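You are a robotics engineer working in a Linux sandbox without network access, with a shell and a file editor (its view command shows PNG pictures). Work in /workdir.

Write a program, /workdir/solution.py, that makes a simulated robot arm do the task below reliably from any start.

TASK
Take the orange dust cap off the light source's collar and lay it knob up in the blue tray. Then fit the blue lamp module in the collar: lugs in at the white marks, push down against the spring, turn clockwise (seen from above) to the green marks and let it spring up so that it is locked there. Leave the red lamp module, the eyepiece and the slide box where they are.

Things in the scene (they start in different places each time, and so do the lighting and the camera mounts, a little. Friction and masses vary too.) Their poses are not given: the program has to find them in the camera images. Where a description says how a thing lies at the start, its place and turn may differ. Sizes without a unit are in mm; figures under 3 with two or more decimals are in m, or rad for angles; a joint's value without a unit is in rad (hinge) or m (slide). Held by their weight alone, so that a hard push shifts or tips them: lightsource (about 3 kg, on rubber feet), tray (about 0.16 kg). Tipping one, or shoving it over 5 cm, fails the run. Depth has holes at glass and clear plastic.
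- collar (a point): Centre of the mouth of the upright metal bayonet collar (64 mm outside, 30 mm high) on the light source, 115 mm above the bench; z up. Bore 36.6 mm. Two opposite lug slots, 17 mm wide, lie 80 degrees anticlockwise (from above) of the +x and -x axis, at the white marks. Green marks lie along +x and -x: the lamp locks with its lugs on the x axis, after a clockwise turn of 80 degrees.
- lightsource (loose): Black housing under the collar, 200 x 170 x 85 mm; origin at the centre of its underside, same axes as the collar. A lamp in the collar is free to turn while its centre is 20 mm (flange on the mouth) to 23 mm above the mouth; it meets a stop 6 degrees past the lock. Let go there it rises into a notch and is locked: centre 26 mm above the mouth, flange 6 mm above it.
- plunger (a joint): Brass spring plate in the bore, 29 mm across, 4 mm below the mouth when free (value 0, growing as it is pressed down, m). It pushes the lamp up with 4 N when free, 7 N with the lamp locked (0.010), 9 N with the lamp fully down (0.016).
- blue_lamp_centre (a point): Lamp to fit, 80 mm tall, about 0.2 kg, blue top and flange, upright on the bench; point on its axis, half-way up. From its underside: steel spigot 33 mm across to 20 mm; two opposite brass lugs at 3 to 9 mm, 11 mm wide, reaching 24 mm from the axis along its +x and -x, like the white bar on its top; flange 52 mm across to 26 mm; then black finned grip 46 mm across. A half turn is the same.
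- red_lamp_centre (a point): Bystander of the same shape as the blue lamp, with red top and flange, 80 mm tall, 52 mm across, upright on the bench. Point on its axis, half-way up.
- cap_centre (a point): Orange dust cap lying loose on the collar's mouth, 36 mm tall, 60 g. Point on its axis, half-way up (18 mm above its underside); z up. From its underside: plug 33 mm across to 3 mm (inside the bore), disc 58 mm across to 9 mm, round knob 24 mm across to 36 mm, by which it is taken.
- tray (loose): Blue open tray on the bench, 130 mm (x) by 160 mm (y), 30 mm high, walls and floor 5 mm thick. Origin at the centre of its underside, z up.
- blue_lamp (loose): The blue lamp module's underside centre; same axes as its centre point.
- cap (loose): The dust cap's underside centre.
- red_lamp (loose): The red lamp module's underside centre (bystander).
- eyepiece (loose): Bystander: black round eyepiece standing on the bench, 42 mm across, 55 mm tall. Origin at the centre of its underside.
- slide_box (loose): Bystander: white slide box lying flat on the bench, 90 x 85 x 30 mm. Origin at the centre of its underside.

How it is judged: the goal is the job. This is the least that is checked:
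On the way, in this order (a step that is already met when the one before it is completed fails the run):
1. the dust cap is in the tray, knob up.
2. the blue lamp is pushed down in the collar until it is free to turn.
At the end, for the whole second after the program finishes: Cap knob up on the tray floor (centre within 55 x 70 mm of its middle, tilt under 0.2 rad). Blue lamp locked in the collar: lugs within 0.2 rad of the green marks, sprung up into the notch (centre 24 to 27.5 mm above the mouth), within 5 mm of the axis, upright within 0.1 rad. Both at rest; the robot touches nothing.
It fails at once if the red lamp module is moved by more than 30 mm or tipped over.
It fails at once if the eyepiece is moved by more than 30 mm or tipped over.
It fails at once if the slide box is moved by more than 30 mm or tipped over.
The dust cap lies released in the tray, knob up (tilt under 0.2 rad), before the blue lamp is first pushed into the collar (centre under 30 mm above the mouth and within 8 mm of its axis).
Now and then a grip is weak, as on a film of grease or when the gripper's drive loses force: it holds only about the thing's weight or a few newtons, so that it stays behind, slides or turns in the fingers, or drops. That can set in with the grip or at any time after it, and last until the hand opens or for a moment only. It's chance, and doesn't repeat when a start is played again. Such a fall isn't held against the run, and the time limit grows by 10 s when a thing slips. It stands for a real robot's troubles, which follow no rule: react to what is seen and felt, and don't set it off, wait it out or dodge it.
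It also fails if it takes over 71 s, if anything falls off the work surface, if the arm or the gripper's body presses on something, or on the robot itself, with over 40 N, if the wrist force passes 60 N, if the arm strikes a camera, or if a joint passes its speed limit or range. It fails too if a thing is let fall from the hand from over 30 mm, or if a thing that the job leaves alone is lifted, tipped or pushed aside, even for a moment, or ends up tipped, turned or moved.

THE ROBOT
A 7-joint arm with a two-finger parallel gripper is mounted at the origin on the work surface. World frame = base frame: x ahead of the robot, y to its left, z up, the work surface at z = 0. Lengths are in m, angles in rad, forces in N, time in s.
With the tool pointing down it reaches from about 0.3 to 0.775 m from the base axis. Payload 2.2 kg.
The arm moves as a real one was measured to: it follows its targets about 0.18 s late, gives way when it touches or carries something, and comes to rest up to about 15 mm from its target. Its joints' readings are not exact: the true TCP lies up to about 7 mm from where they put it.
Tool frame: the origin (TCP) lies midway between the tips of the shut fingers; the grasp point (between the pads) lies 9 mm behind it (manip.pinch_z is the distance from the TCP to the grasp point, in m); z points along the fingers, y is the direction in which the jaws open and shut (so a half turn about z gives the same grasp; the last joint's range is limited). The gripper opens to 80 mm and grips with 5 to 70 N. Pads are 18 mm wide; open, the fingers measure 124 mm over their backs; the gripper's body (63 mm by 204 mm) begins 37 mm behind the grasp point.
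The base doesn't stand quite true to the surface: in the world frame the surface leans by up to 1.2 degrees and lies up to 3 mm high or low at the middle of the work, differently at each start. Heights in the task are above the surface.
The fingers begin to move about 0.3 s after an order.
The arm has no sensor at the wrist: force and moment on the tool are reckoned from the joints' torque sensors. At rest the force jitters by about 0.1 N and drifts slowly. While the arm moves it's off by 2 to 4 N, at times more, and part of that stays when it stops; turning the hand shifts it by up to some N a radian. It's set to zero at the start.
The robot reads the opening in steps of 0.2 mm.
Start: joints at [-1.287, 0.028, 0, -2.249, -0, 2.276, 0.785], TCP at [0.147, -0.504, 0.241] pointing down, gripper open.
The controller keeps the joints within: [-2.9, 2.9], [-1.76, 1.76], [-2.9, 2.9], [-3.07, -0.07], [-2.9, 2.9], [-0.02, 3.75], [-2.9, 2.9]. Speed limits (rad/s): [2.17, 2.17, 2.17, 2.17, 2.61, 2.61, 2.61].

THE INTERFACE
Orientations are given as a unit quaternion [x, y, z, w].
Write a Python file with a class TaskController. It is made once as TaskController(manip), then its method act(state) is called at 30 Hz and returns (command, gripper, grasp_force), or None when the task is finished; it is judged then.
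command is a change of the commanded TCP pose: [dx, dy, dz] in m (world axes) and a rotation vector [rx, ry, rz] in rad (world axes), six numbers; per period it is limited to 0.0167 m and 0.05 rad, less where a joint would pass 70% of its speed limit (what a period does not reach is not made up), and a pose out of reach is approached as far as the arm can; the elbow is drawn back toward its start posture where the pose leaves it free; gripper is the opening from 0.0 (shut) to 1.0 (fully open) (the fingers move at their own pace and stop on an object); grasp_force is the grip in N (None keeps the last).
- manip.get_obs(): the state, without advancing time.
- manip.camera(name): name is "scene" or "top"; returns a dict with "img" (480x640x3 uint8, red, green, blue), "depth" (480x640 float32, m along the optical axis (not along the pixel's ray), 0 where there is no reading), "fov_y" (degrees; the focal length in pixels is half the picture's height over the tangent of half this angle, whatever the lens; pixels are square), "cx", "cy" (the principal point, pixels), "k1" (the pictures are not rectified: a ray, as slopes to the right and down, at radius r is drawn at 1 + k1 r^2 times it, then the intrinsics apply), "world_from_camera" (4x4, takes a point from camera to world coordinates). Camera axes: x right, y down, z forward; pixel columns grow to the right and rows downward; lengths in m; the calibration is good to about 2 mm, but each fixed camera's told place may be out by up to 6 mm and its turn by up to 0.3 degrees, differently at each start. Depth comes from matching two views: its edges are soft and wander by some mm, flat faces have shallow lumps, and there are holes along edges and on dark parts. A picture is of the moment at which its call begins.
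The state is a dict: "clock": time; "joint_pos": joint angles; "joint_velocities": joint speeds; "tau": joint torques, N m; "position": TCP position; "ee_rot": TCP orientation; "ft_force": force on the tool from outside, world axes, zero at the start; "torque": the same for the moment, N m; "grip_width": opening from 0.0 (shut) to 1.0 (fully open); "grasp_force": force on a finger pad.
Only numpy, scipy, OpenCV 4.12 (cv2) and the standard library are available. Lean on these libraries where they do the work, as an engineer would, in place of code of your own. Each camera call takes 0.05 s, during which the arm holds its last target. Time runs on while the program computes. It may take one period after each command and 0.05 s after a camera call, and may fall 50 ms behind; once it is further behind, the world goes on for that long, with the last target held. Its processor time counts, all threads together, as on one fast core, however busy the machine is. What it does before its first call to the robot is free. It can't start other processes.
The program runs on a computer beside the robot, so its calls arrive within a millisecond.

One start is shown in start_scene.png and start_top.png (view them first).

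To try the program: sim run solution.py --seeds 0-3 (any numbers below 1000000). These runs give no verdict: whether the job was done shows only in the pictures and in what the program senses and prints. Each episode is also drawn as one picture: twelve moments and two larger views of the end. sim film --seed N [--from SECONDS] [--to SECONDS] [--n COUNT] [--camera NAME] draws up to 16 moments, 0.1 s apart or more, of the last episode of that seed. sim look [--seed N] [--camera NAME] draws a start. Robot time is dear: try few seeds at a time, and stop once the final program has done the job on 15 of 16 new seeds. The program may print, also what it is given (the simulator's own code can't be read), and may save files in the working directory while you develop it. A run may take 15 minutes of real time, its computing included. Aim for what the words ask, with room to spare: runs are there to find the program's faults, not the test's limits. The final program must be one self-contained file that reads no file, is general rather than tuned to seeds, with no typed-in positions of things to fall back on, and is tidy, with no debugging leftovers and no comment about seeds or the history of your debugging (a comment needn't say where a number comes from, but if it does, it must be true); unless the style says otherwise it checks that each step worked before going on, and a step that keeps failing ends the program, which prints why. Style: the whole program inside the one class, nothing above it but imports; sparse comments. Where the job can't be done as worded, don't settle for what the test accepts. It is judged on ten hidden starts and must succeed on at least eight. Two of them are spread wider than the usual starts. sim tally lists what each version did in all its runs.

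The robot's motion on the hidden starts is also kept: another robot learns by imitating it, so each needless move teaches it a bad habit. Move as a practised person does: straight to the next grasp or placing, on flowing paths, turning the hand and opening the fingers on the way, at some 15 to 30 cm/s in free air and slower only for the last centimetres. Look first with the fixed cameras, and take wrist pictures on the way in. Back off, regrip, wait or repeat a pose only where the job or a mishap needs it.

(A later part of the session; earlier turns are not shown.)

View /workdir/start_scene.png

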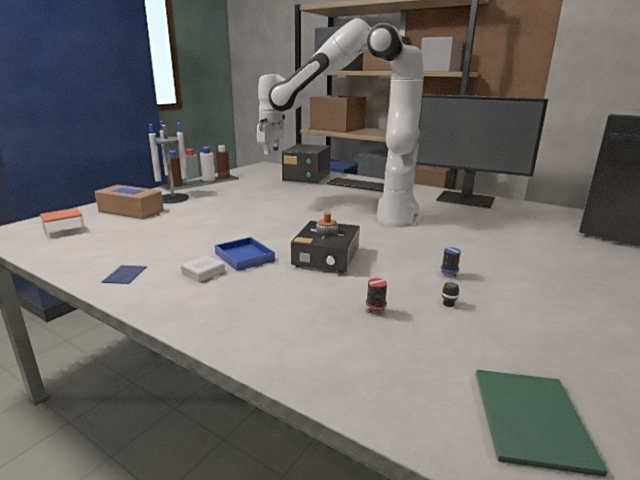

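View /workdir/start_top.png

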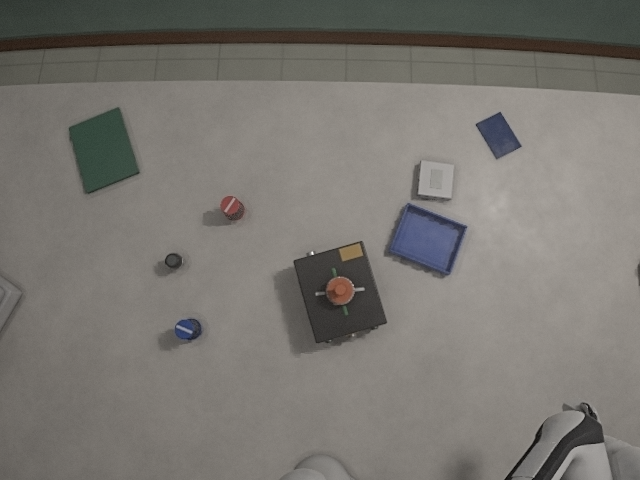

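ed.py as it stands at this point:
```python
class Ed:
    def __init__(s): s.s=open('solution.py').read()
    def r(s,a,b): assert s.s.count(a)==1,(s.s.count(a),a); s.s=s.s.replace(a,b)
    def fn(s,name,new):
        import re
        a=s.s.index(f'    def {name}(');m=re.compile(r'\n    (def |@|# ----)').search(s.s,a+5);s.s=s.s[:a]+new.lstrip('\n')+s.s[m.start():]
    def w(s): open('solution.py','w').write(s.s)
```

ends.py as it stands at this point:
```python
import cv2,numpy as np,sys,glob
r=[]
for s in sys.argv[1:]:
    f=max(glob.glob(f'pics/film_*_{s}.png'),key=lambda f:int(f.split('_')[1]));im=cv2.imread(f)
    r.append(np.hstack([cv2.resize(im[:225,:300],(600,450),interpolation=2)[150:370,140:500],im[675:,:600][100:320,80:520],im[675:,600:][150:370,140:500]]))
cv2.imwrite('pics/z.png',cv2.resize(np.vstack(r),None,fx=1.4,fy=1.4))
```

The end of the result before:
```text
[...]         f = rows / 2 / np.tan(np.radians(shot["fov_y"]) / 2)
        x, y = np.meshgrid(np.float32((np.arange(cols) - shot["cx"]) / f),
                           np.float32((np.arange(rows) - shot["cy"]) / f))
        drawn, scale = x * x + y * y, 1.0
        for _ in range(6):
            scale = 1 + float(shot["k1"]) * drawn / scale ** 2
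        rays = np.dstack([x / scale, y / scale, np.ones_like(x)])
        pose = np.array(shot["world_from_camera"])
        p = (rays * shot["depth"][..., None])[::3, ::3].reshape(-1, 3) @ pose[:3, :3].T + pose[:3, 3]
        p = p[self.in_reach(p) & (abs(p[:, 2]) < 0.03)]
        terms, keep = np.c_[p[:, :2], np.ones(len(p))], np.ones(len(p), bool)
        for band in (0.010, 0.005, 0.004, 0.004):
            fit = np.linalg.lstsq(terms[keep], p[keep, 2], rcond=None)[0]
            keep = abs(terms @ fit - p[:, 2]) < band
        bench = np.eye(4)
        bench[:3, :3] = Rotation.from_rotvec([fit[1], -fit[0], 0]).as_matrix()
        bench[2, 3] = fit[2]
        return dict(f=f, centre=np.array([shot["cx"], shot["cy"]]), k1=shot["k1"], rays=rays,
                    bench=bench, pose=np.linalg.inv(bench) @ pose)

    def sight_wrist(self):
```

```bash
cd /workdir; python3 - <<'E'
from ed import Ed
e=Ed()
e.r('''        blueness, lamp = max(standing, key=lambda item: item[0], default=(-np.inf, None))
        if blueness > -4:
            return lamp
''','''        if standing:
            blueness, lamp = max(standing, key=lambda item: item[0])
            # Glare can wash the blue out; it is then told by the redder lamp, or by standing on the light source.
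            if blueness > min(-6, min(item[0] for item in standing) + 8) or lamp["base"][2] > 0.05:
                return lamp
''')
e.w()
E
md5sum solution.py; sim run solution.py --seeds 300-305 | grep -v drawn; python3 ends.py 300 301 302 303 304 305
```

View /workdir/pics/z.png

```text
d061cdbe094c8ce8682fc70108296ed4  solution.py
seed 300: ran (24.62 s)
  peaks (forces smoothed over 0.04 s; joint_speed as a share of its limit): {'wrist_N': 14.18, 'joint_speed': 0.48}
  printed:
    Done: cap in the tray, lamp locked -0.8 degrees from the green marks, its centre 27.2 mm above the mouth.
seed 301: ran (21.95 s)
  peaks (forces smoothed over 0.04 s; joint_speed as a share of its limit): {'wrist_N': 16.63, 'joint_speed': 0.49}
  printed:
    Done: cap in the tray, lamp locked +0.1 degrees from the green marks, its centre 26.4 mm above the mouth.
seed 302: ran (21.38 s)
  peaks (forces smoothed over 0.04 s; joint_speed as a share of its limit): {'wrist_N': 23.93, 'joint_speed': 0.5}
  printed:
    Done: cap in the tray, lamp locked -0.4 degrees from the green marks, its centre 26.5 mm above the mouth.
seed 303: ran (23.92 s)
  peaks (forces smoothed over 0.04 s; joint_speed as a share of its limit): {'wrist_N': 14.67, 'joint_speed': 0.48}
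  printed:
    Done: cap in the tray, lamp locked -1.1 degrees from the green marks, its centre 24.7 mm above the mouth.
seed 304: ran (21.25 s)
  peaks (forces smoothed over 0.04 s; joint_speed as a share of its limit): {'wrist_N': 23.03, 'joint_speed': 0.51}
  printed:
    Done: cap in the tray, lamp locked -0.4 degrees from the green marks, its centre 25.2 mm above the mouth.
seed 305: ran (24.15 s)
  peaks (forces smoothed over 0.04 s; joint_speed as a share of its limit): {'wrist_N': 18.9, 'joint_speed': 0.66}
  printed:
    Done: cap in the tray, lamp locked -0.3 degrees from the green marks, its centre 25.6 mm above the mouth.
6 run
```

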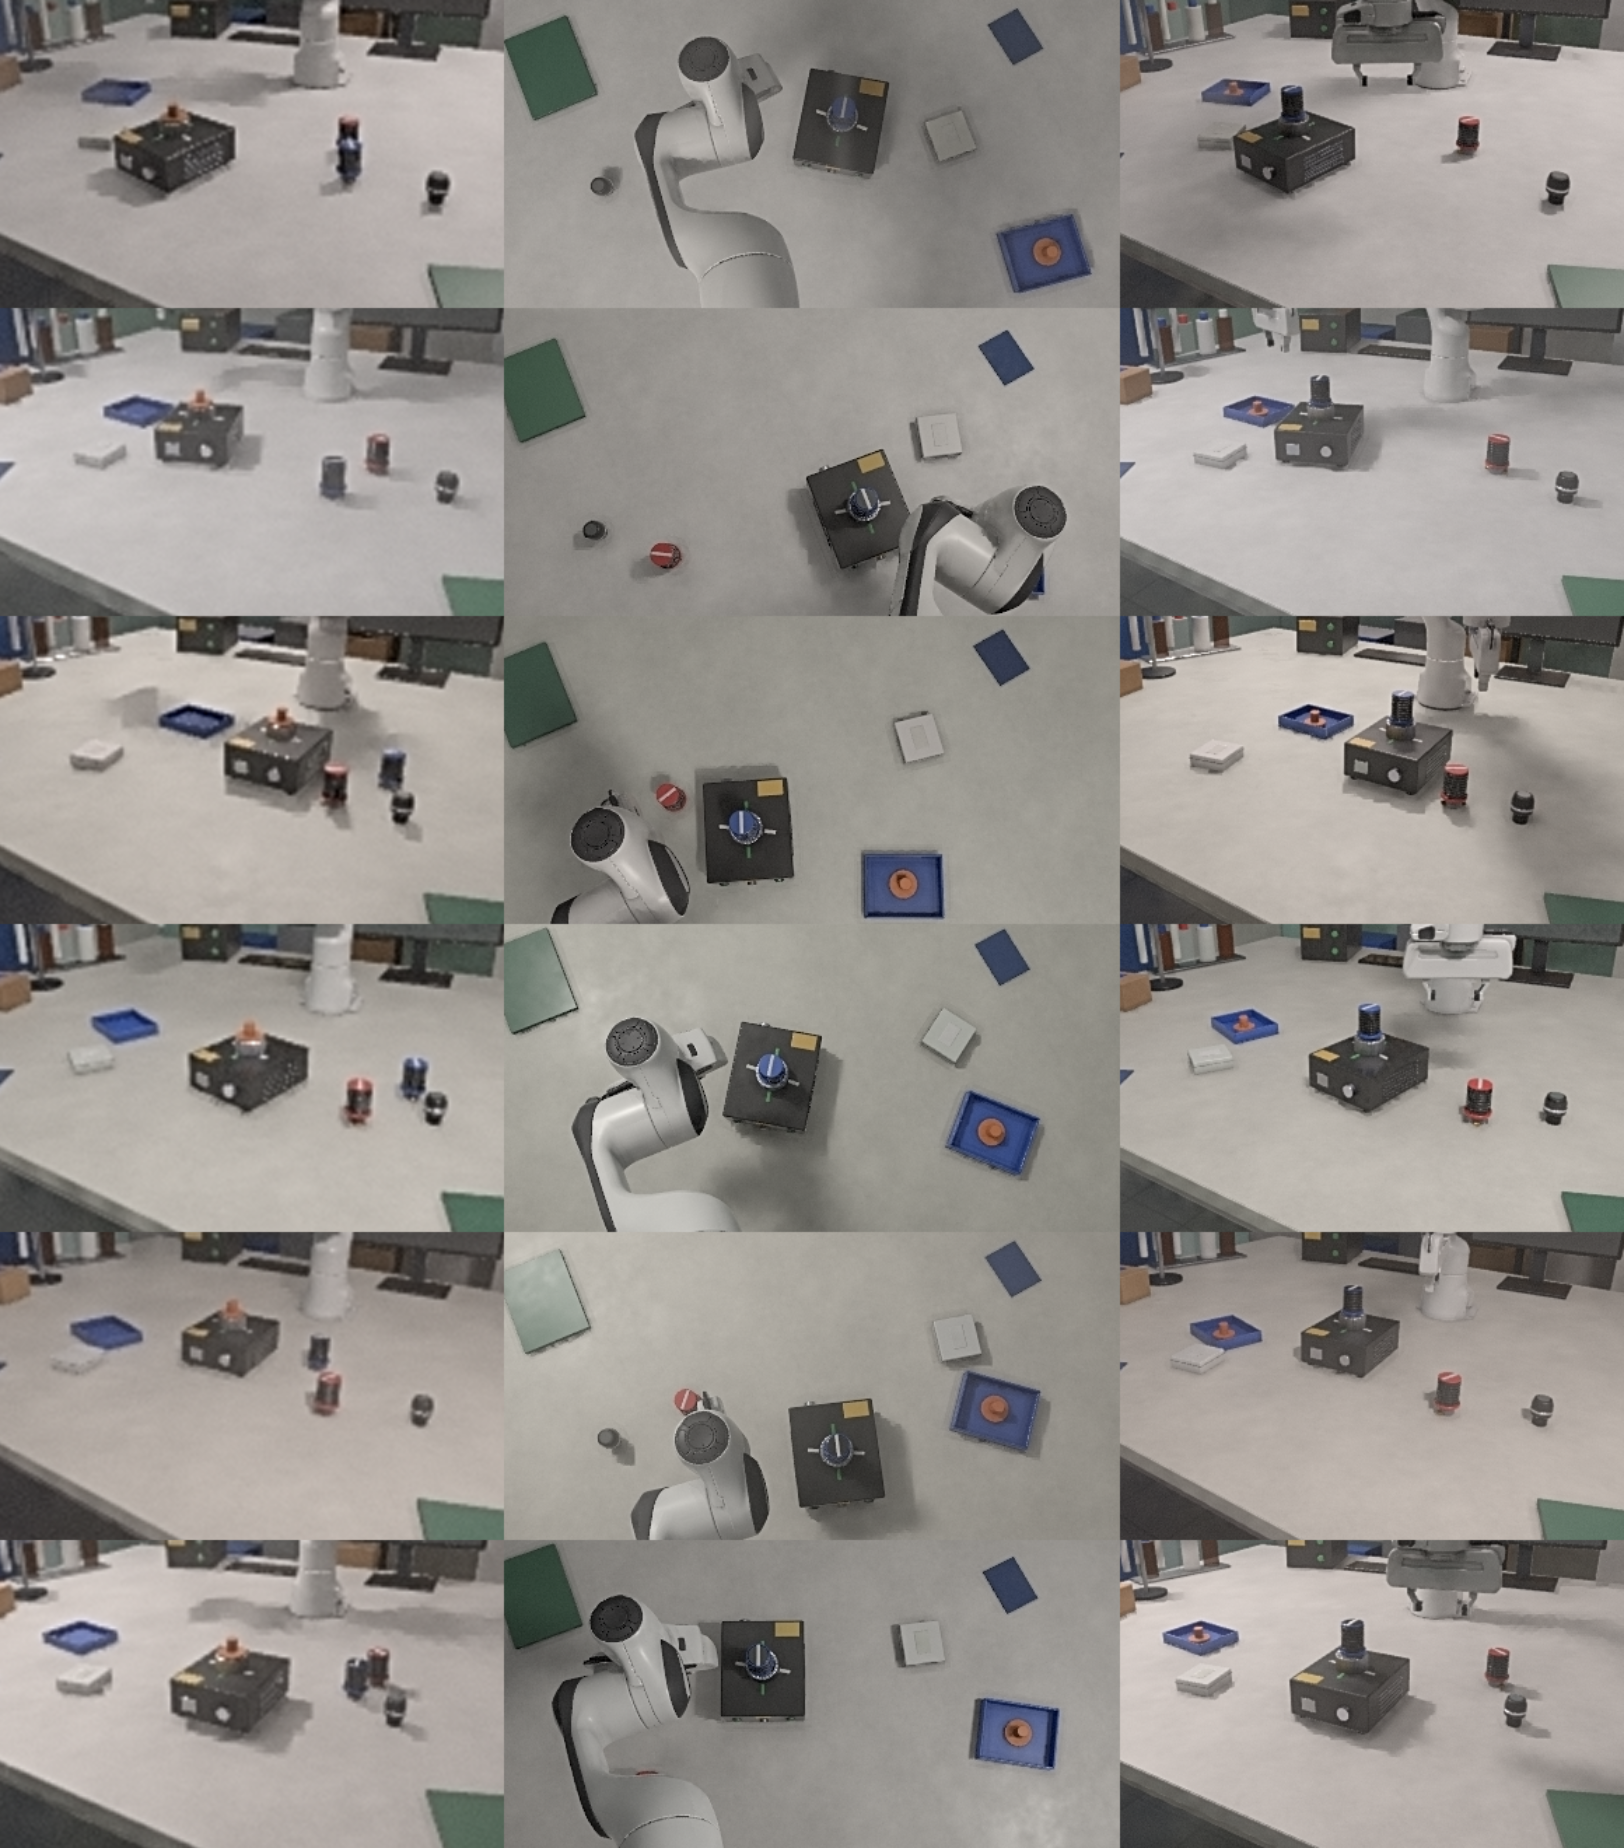

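```bash
cd /workdir; sim run solution.py --seeds 306-310 | grep -v drawn; python3 ends.py 306 307 308 309 310
```

View /workdir/pics/z.png

```text
seed 306: ran (21.95 s)
  peaks (forces smoothed over 0.04 s; joint_speed as a share of its limit): {'wrist_N': 16.2, 'joint_speed': 0.49}
  printed:
    Done: cap in the tray, lamp locked -0.9 degrees from the green marks, its centre 26.7 mm above the mouth.
seed 307: ran (21.48 s)
  peaks (forces smoothed over 0.04 s; joint_speed as a share of its limit): {'wrist_N': 16.02, 'joint_speed': 0.65}
  printed:
    Done: cap in the tray, lamp locked -0.6 degrees from the green marks, its centre 26.5 mm above the mouth.
seed 308: ran (22.65 s)
  peaks (forces smoothed over 0.04 s; joint_speed as a share of its limit): {'wrist_N': 15.44, 'joint_speed': 0.48}
  printed:
    Done: cap in the tray, lamp locked -0.4 degrees from the green marks, its centre 25.5 mm above the mouth.
seed 309: ran (22.75 s)
  peaks (forces smoothed over 0.04 s; joint_speed as a share of its limit): {'wrist_N': 12.41, 'joint_speed': 0.65}
  printed:
    Done: cap in the tray, lamp locked -0.8 degrees from the green marks, its centre 27.1 mm above the mouth.
seed 310: ran (21.28 s)
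  peaks (forces smoothed over 0.04 s; joint_speed as a share of its limit): {'wrist_N': 22.94, 'joint_speed': 0.49}
  printed:
    Done: cap in the tray, lamp locked -1.3 degrees from the green marks, its centre 28.3 mm above the mouth.
5 run
```

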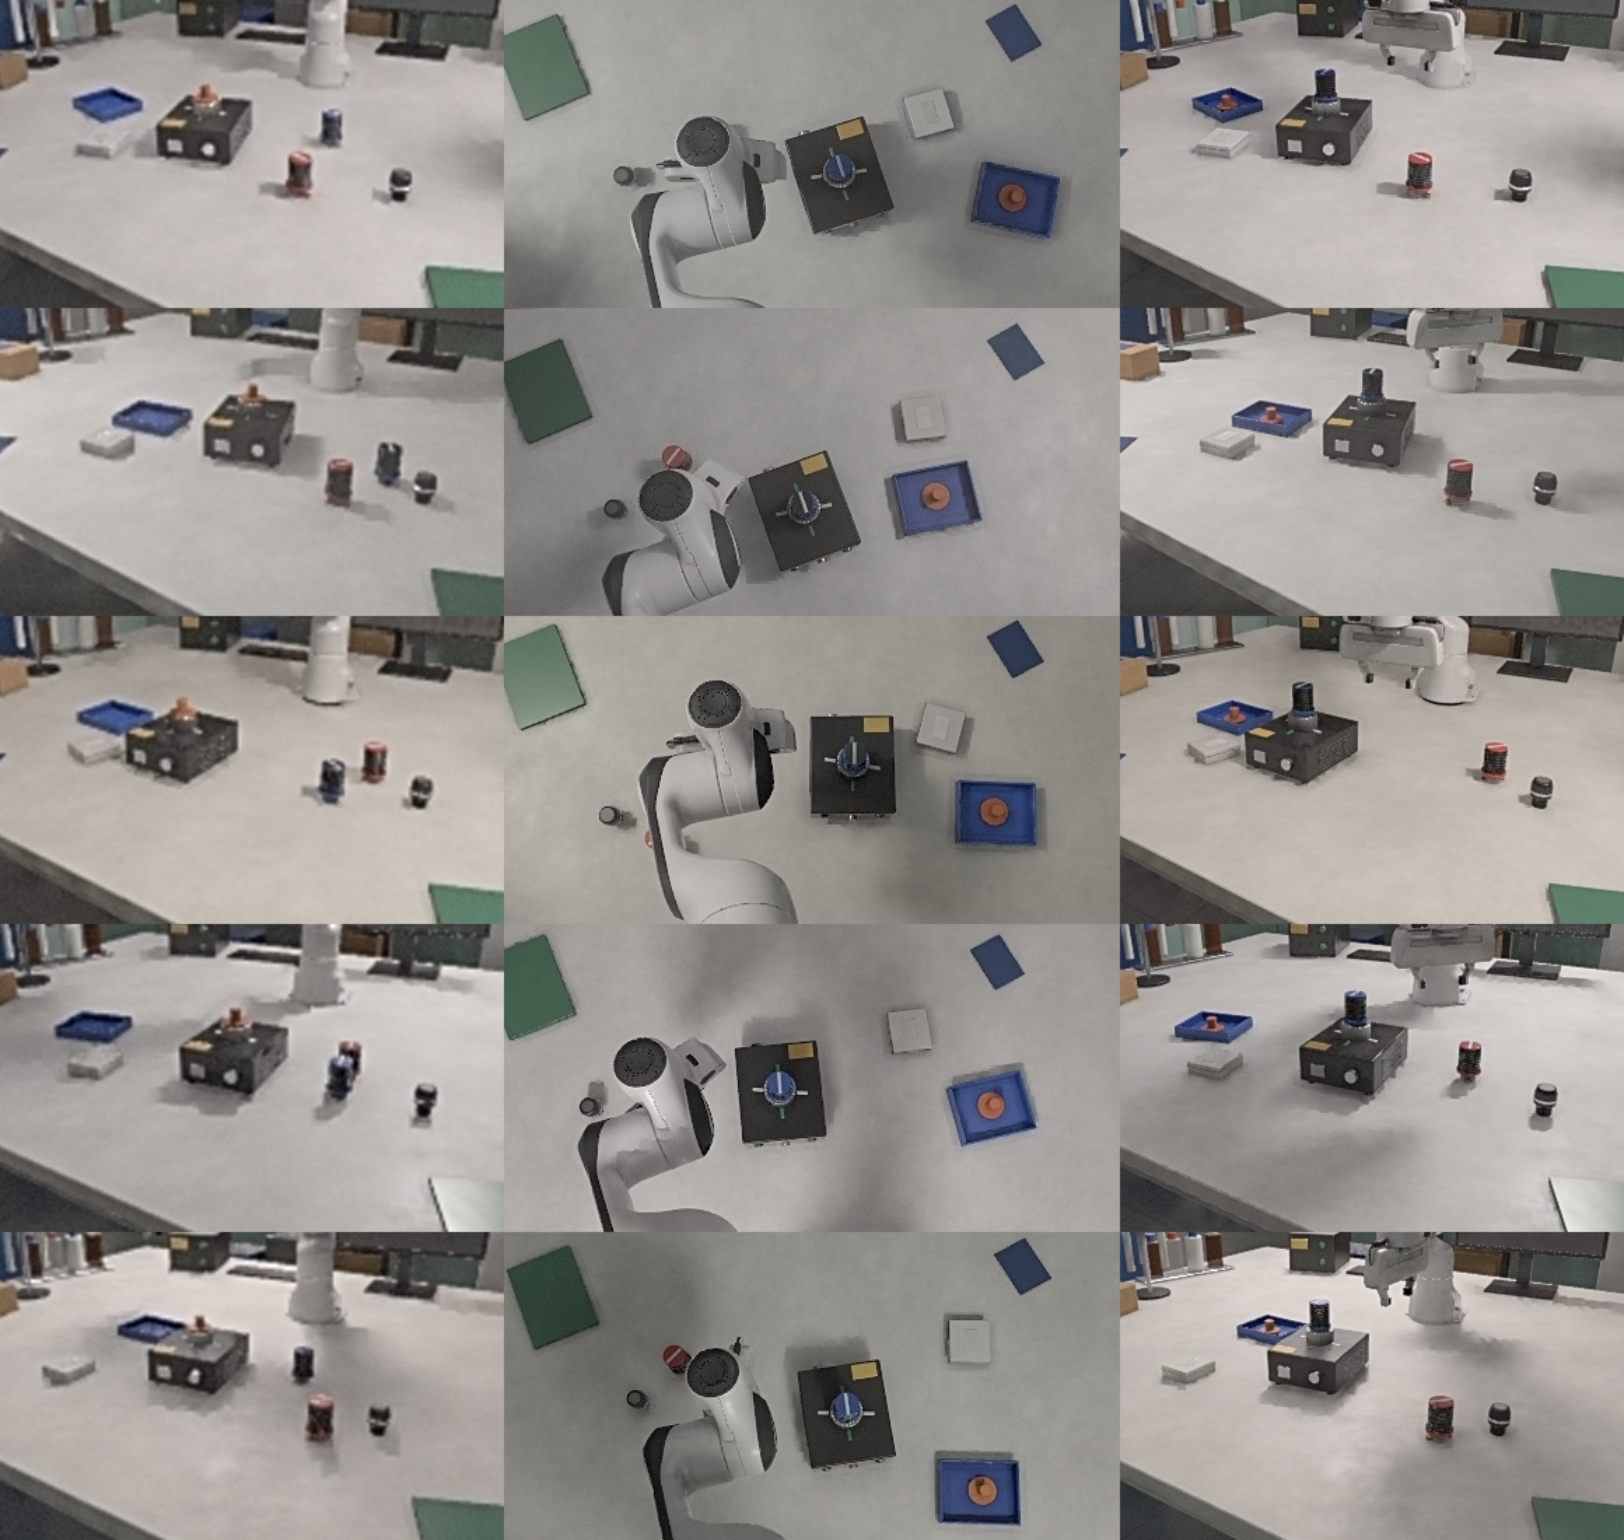

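```bash
cd /workdir; sim run solution.py --seeds 311-315 | grep -v drawn; python3 ends.py 311 312 313 314 315; md5sum solution.py; grep -nE "dbg|seed|open\(|pickle" solution.py; sim tally | tail -8
```

View /workdir/pics/z.png

```text
seed 311: ran (22.12 s)
  peaks (forces smoothed over 0.04 s; joint_speed as a share of its limit): {'wrist_N': 23.67, 'joint_speed': 0.64}
  printed:
    Done: cap in the tray, lamp locked -1.6 degrees from the green marks, its centre 25.4 mm above the mouth.
seed 312: ran (22.88 s)
  peaks (forces smoothed over 0.04 s; joint_speed as a share of its limit): {'wrist_N': 22.08, 'joint_speed': 0.5}
  printed:
    Done: cap in the tray, lamp locked -0.5 degrees from the green marks, its centre 26.6 mm above the mouth.
seed 313: ran (22.62 s)
  peaks (forces smoothed over 0.04 s; joint_speed as a share of its limit): {'wrist_N': 16.54, 'joint_speed': 0.63}
  printed:
    Done: cap in the tray, lamp locked -2.0 degrees from the green marks, its centre 27.1 mm above the mouth.
seed 314: ran (22.35 s)
  peaks (forces smoothed over 0.04 s; joint_speed as a share of its limit): {'wrist_N': 16.09, 'joint_speed': 0.61}
  printed:
    Done: cap in the tray, lamp locked -0.5 degrees from the green marks, its centre 27.2 mm above the mouth.
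seed 315: ran (17.08 s)
  peaks (forces smoothed over 0.04 s; joint_speed as a share of its limit): {'wrist_N': 6.71, 'joint_speed': 0.47}
  printed:
    The cap is not seen in the tray; looking for it.
    Stopped: the dust cap is lost from view.
5 run
d061cdbe094c8ce8682fc70108296ed4  solution.py
139:                yield from self.bring_into_open(disc, cap["axis"], width)
296:            yield from self.bring_into_open(grip - 0.016 * lamp["axis"], lamp["axis"], self.LAMP_WIDTH)
304:    def bring_into_open(self, point, axis, width):
version 17, dev.py: 1 runs, on seeds 13; peak wrist force 17 N, highest fall 48 mm, largest shift of a thing to be left alone 0 mm
version 18, dev.py: 1 runs, on seeds 12; peak wrist force 3 N, highest fall 106 mm, largest shift of a thing to be left alone 0 mm
version 19, dev.py: 1 runs, on seeds 9; peak wrist force 20 N, highest fall 91 mm, largest shift of a thing to be left alone 0 mm
version 20, dev.py: 1 runs, on seeds 12; peak wrist force 20 N, highest fall 106 mm, largest shift of a thing to be left alone 0 mm
version 21, dev.py: 1 runs, on seeds 8; peak wrist force 17 N, highest fall 40 mm, largest shift of a thing to be left alone 0 mm
version 22, solution.py: 4 runs, on seeds 100-103; peak wrist force 27 N, highest fall 0 mm, largest shift of a thing to be left alone 0 mm
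version 23, look.py: 30 runs, on seeds 200-229; peak wrist force 0 N, highest fall 0 mm, largest shift of a thing to be left alone 0 mm
version 24, solution.py as it stands: 16 runs, on seeds 300-315; peak wrist force 24 N, highest fall 0 mm, largest shift of a thing to be left alone 0 mm
```

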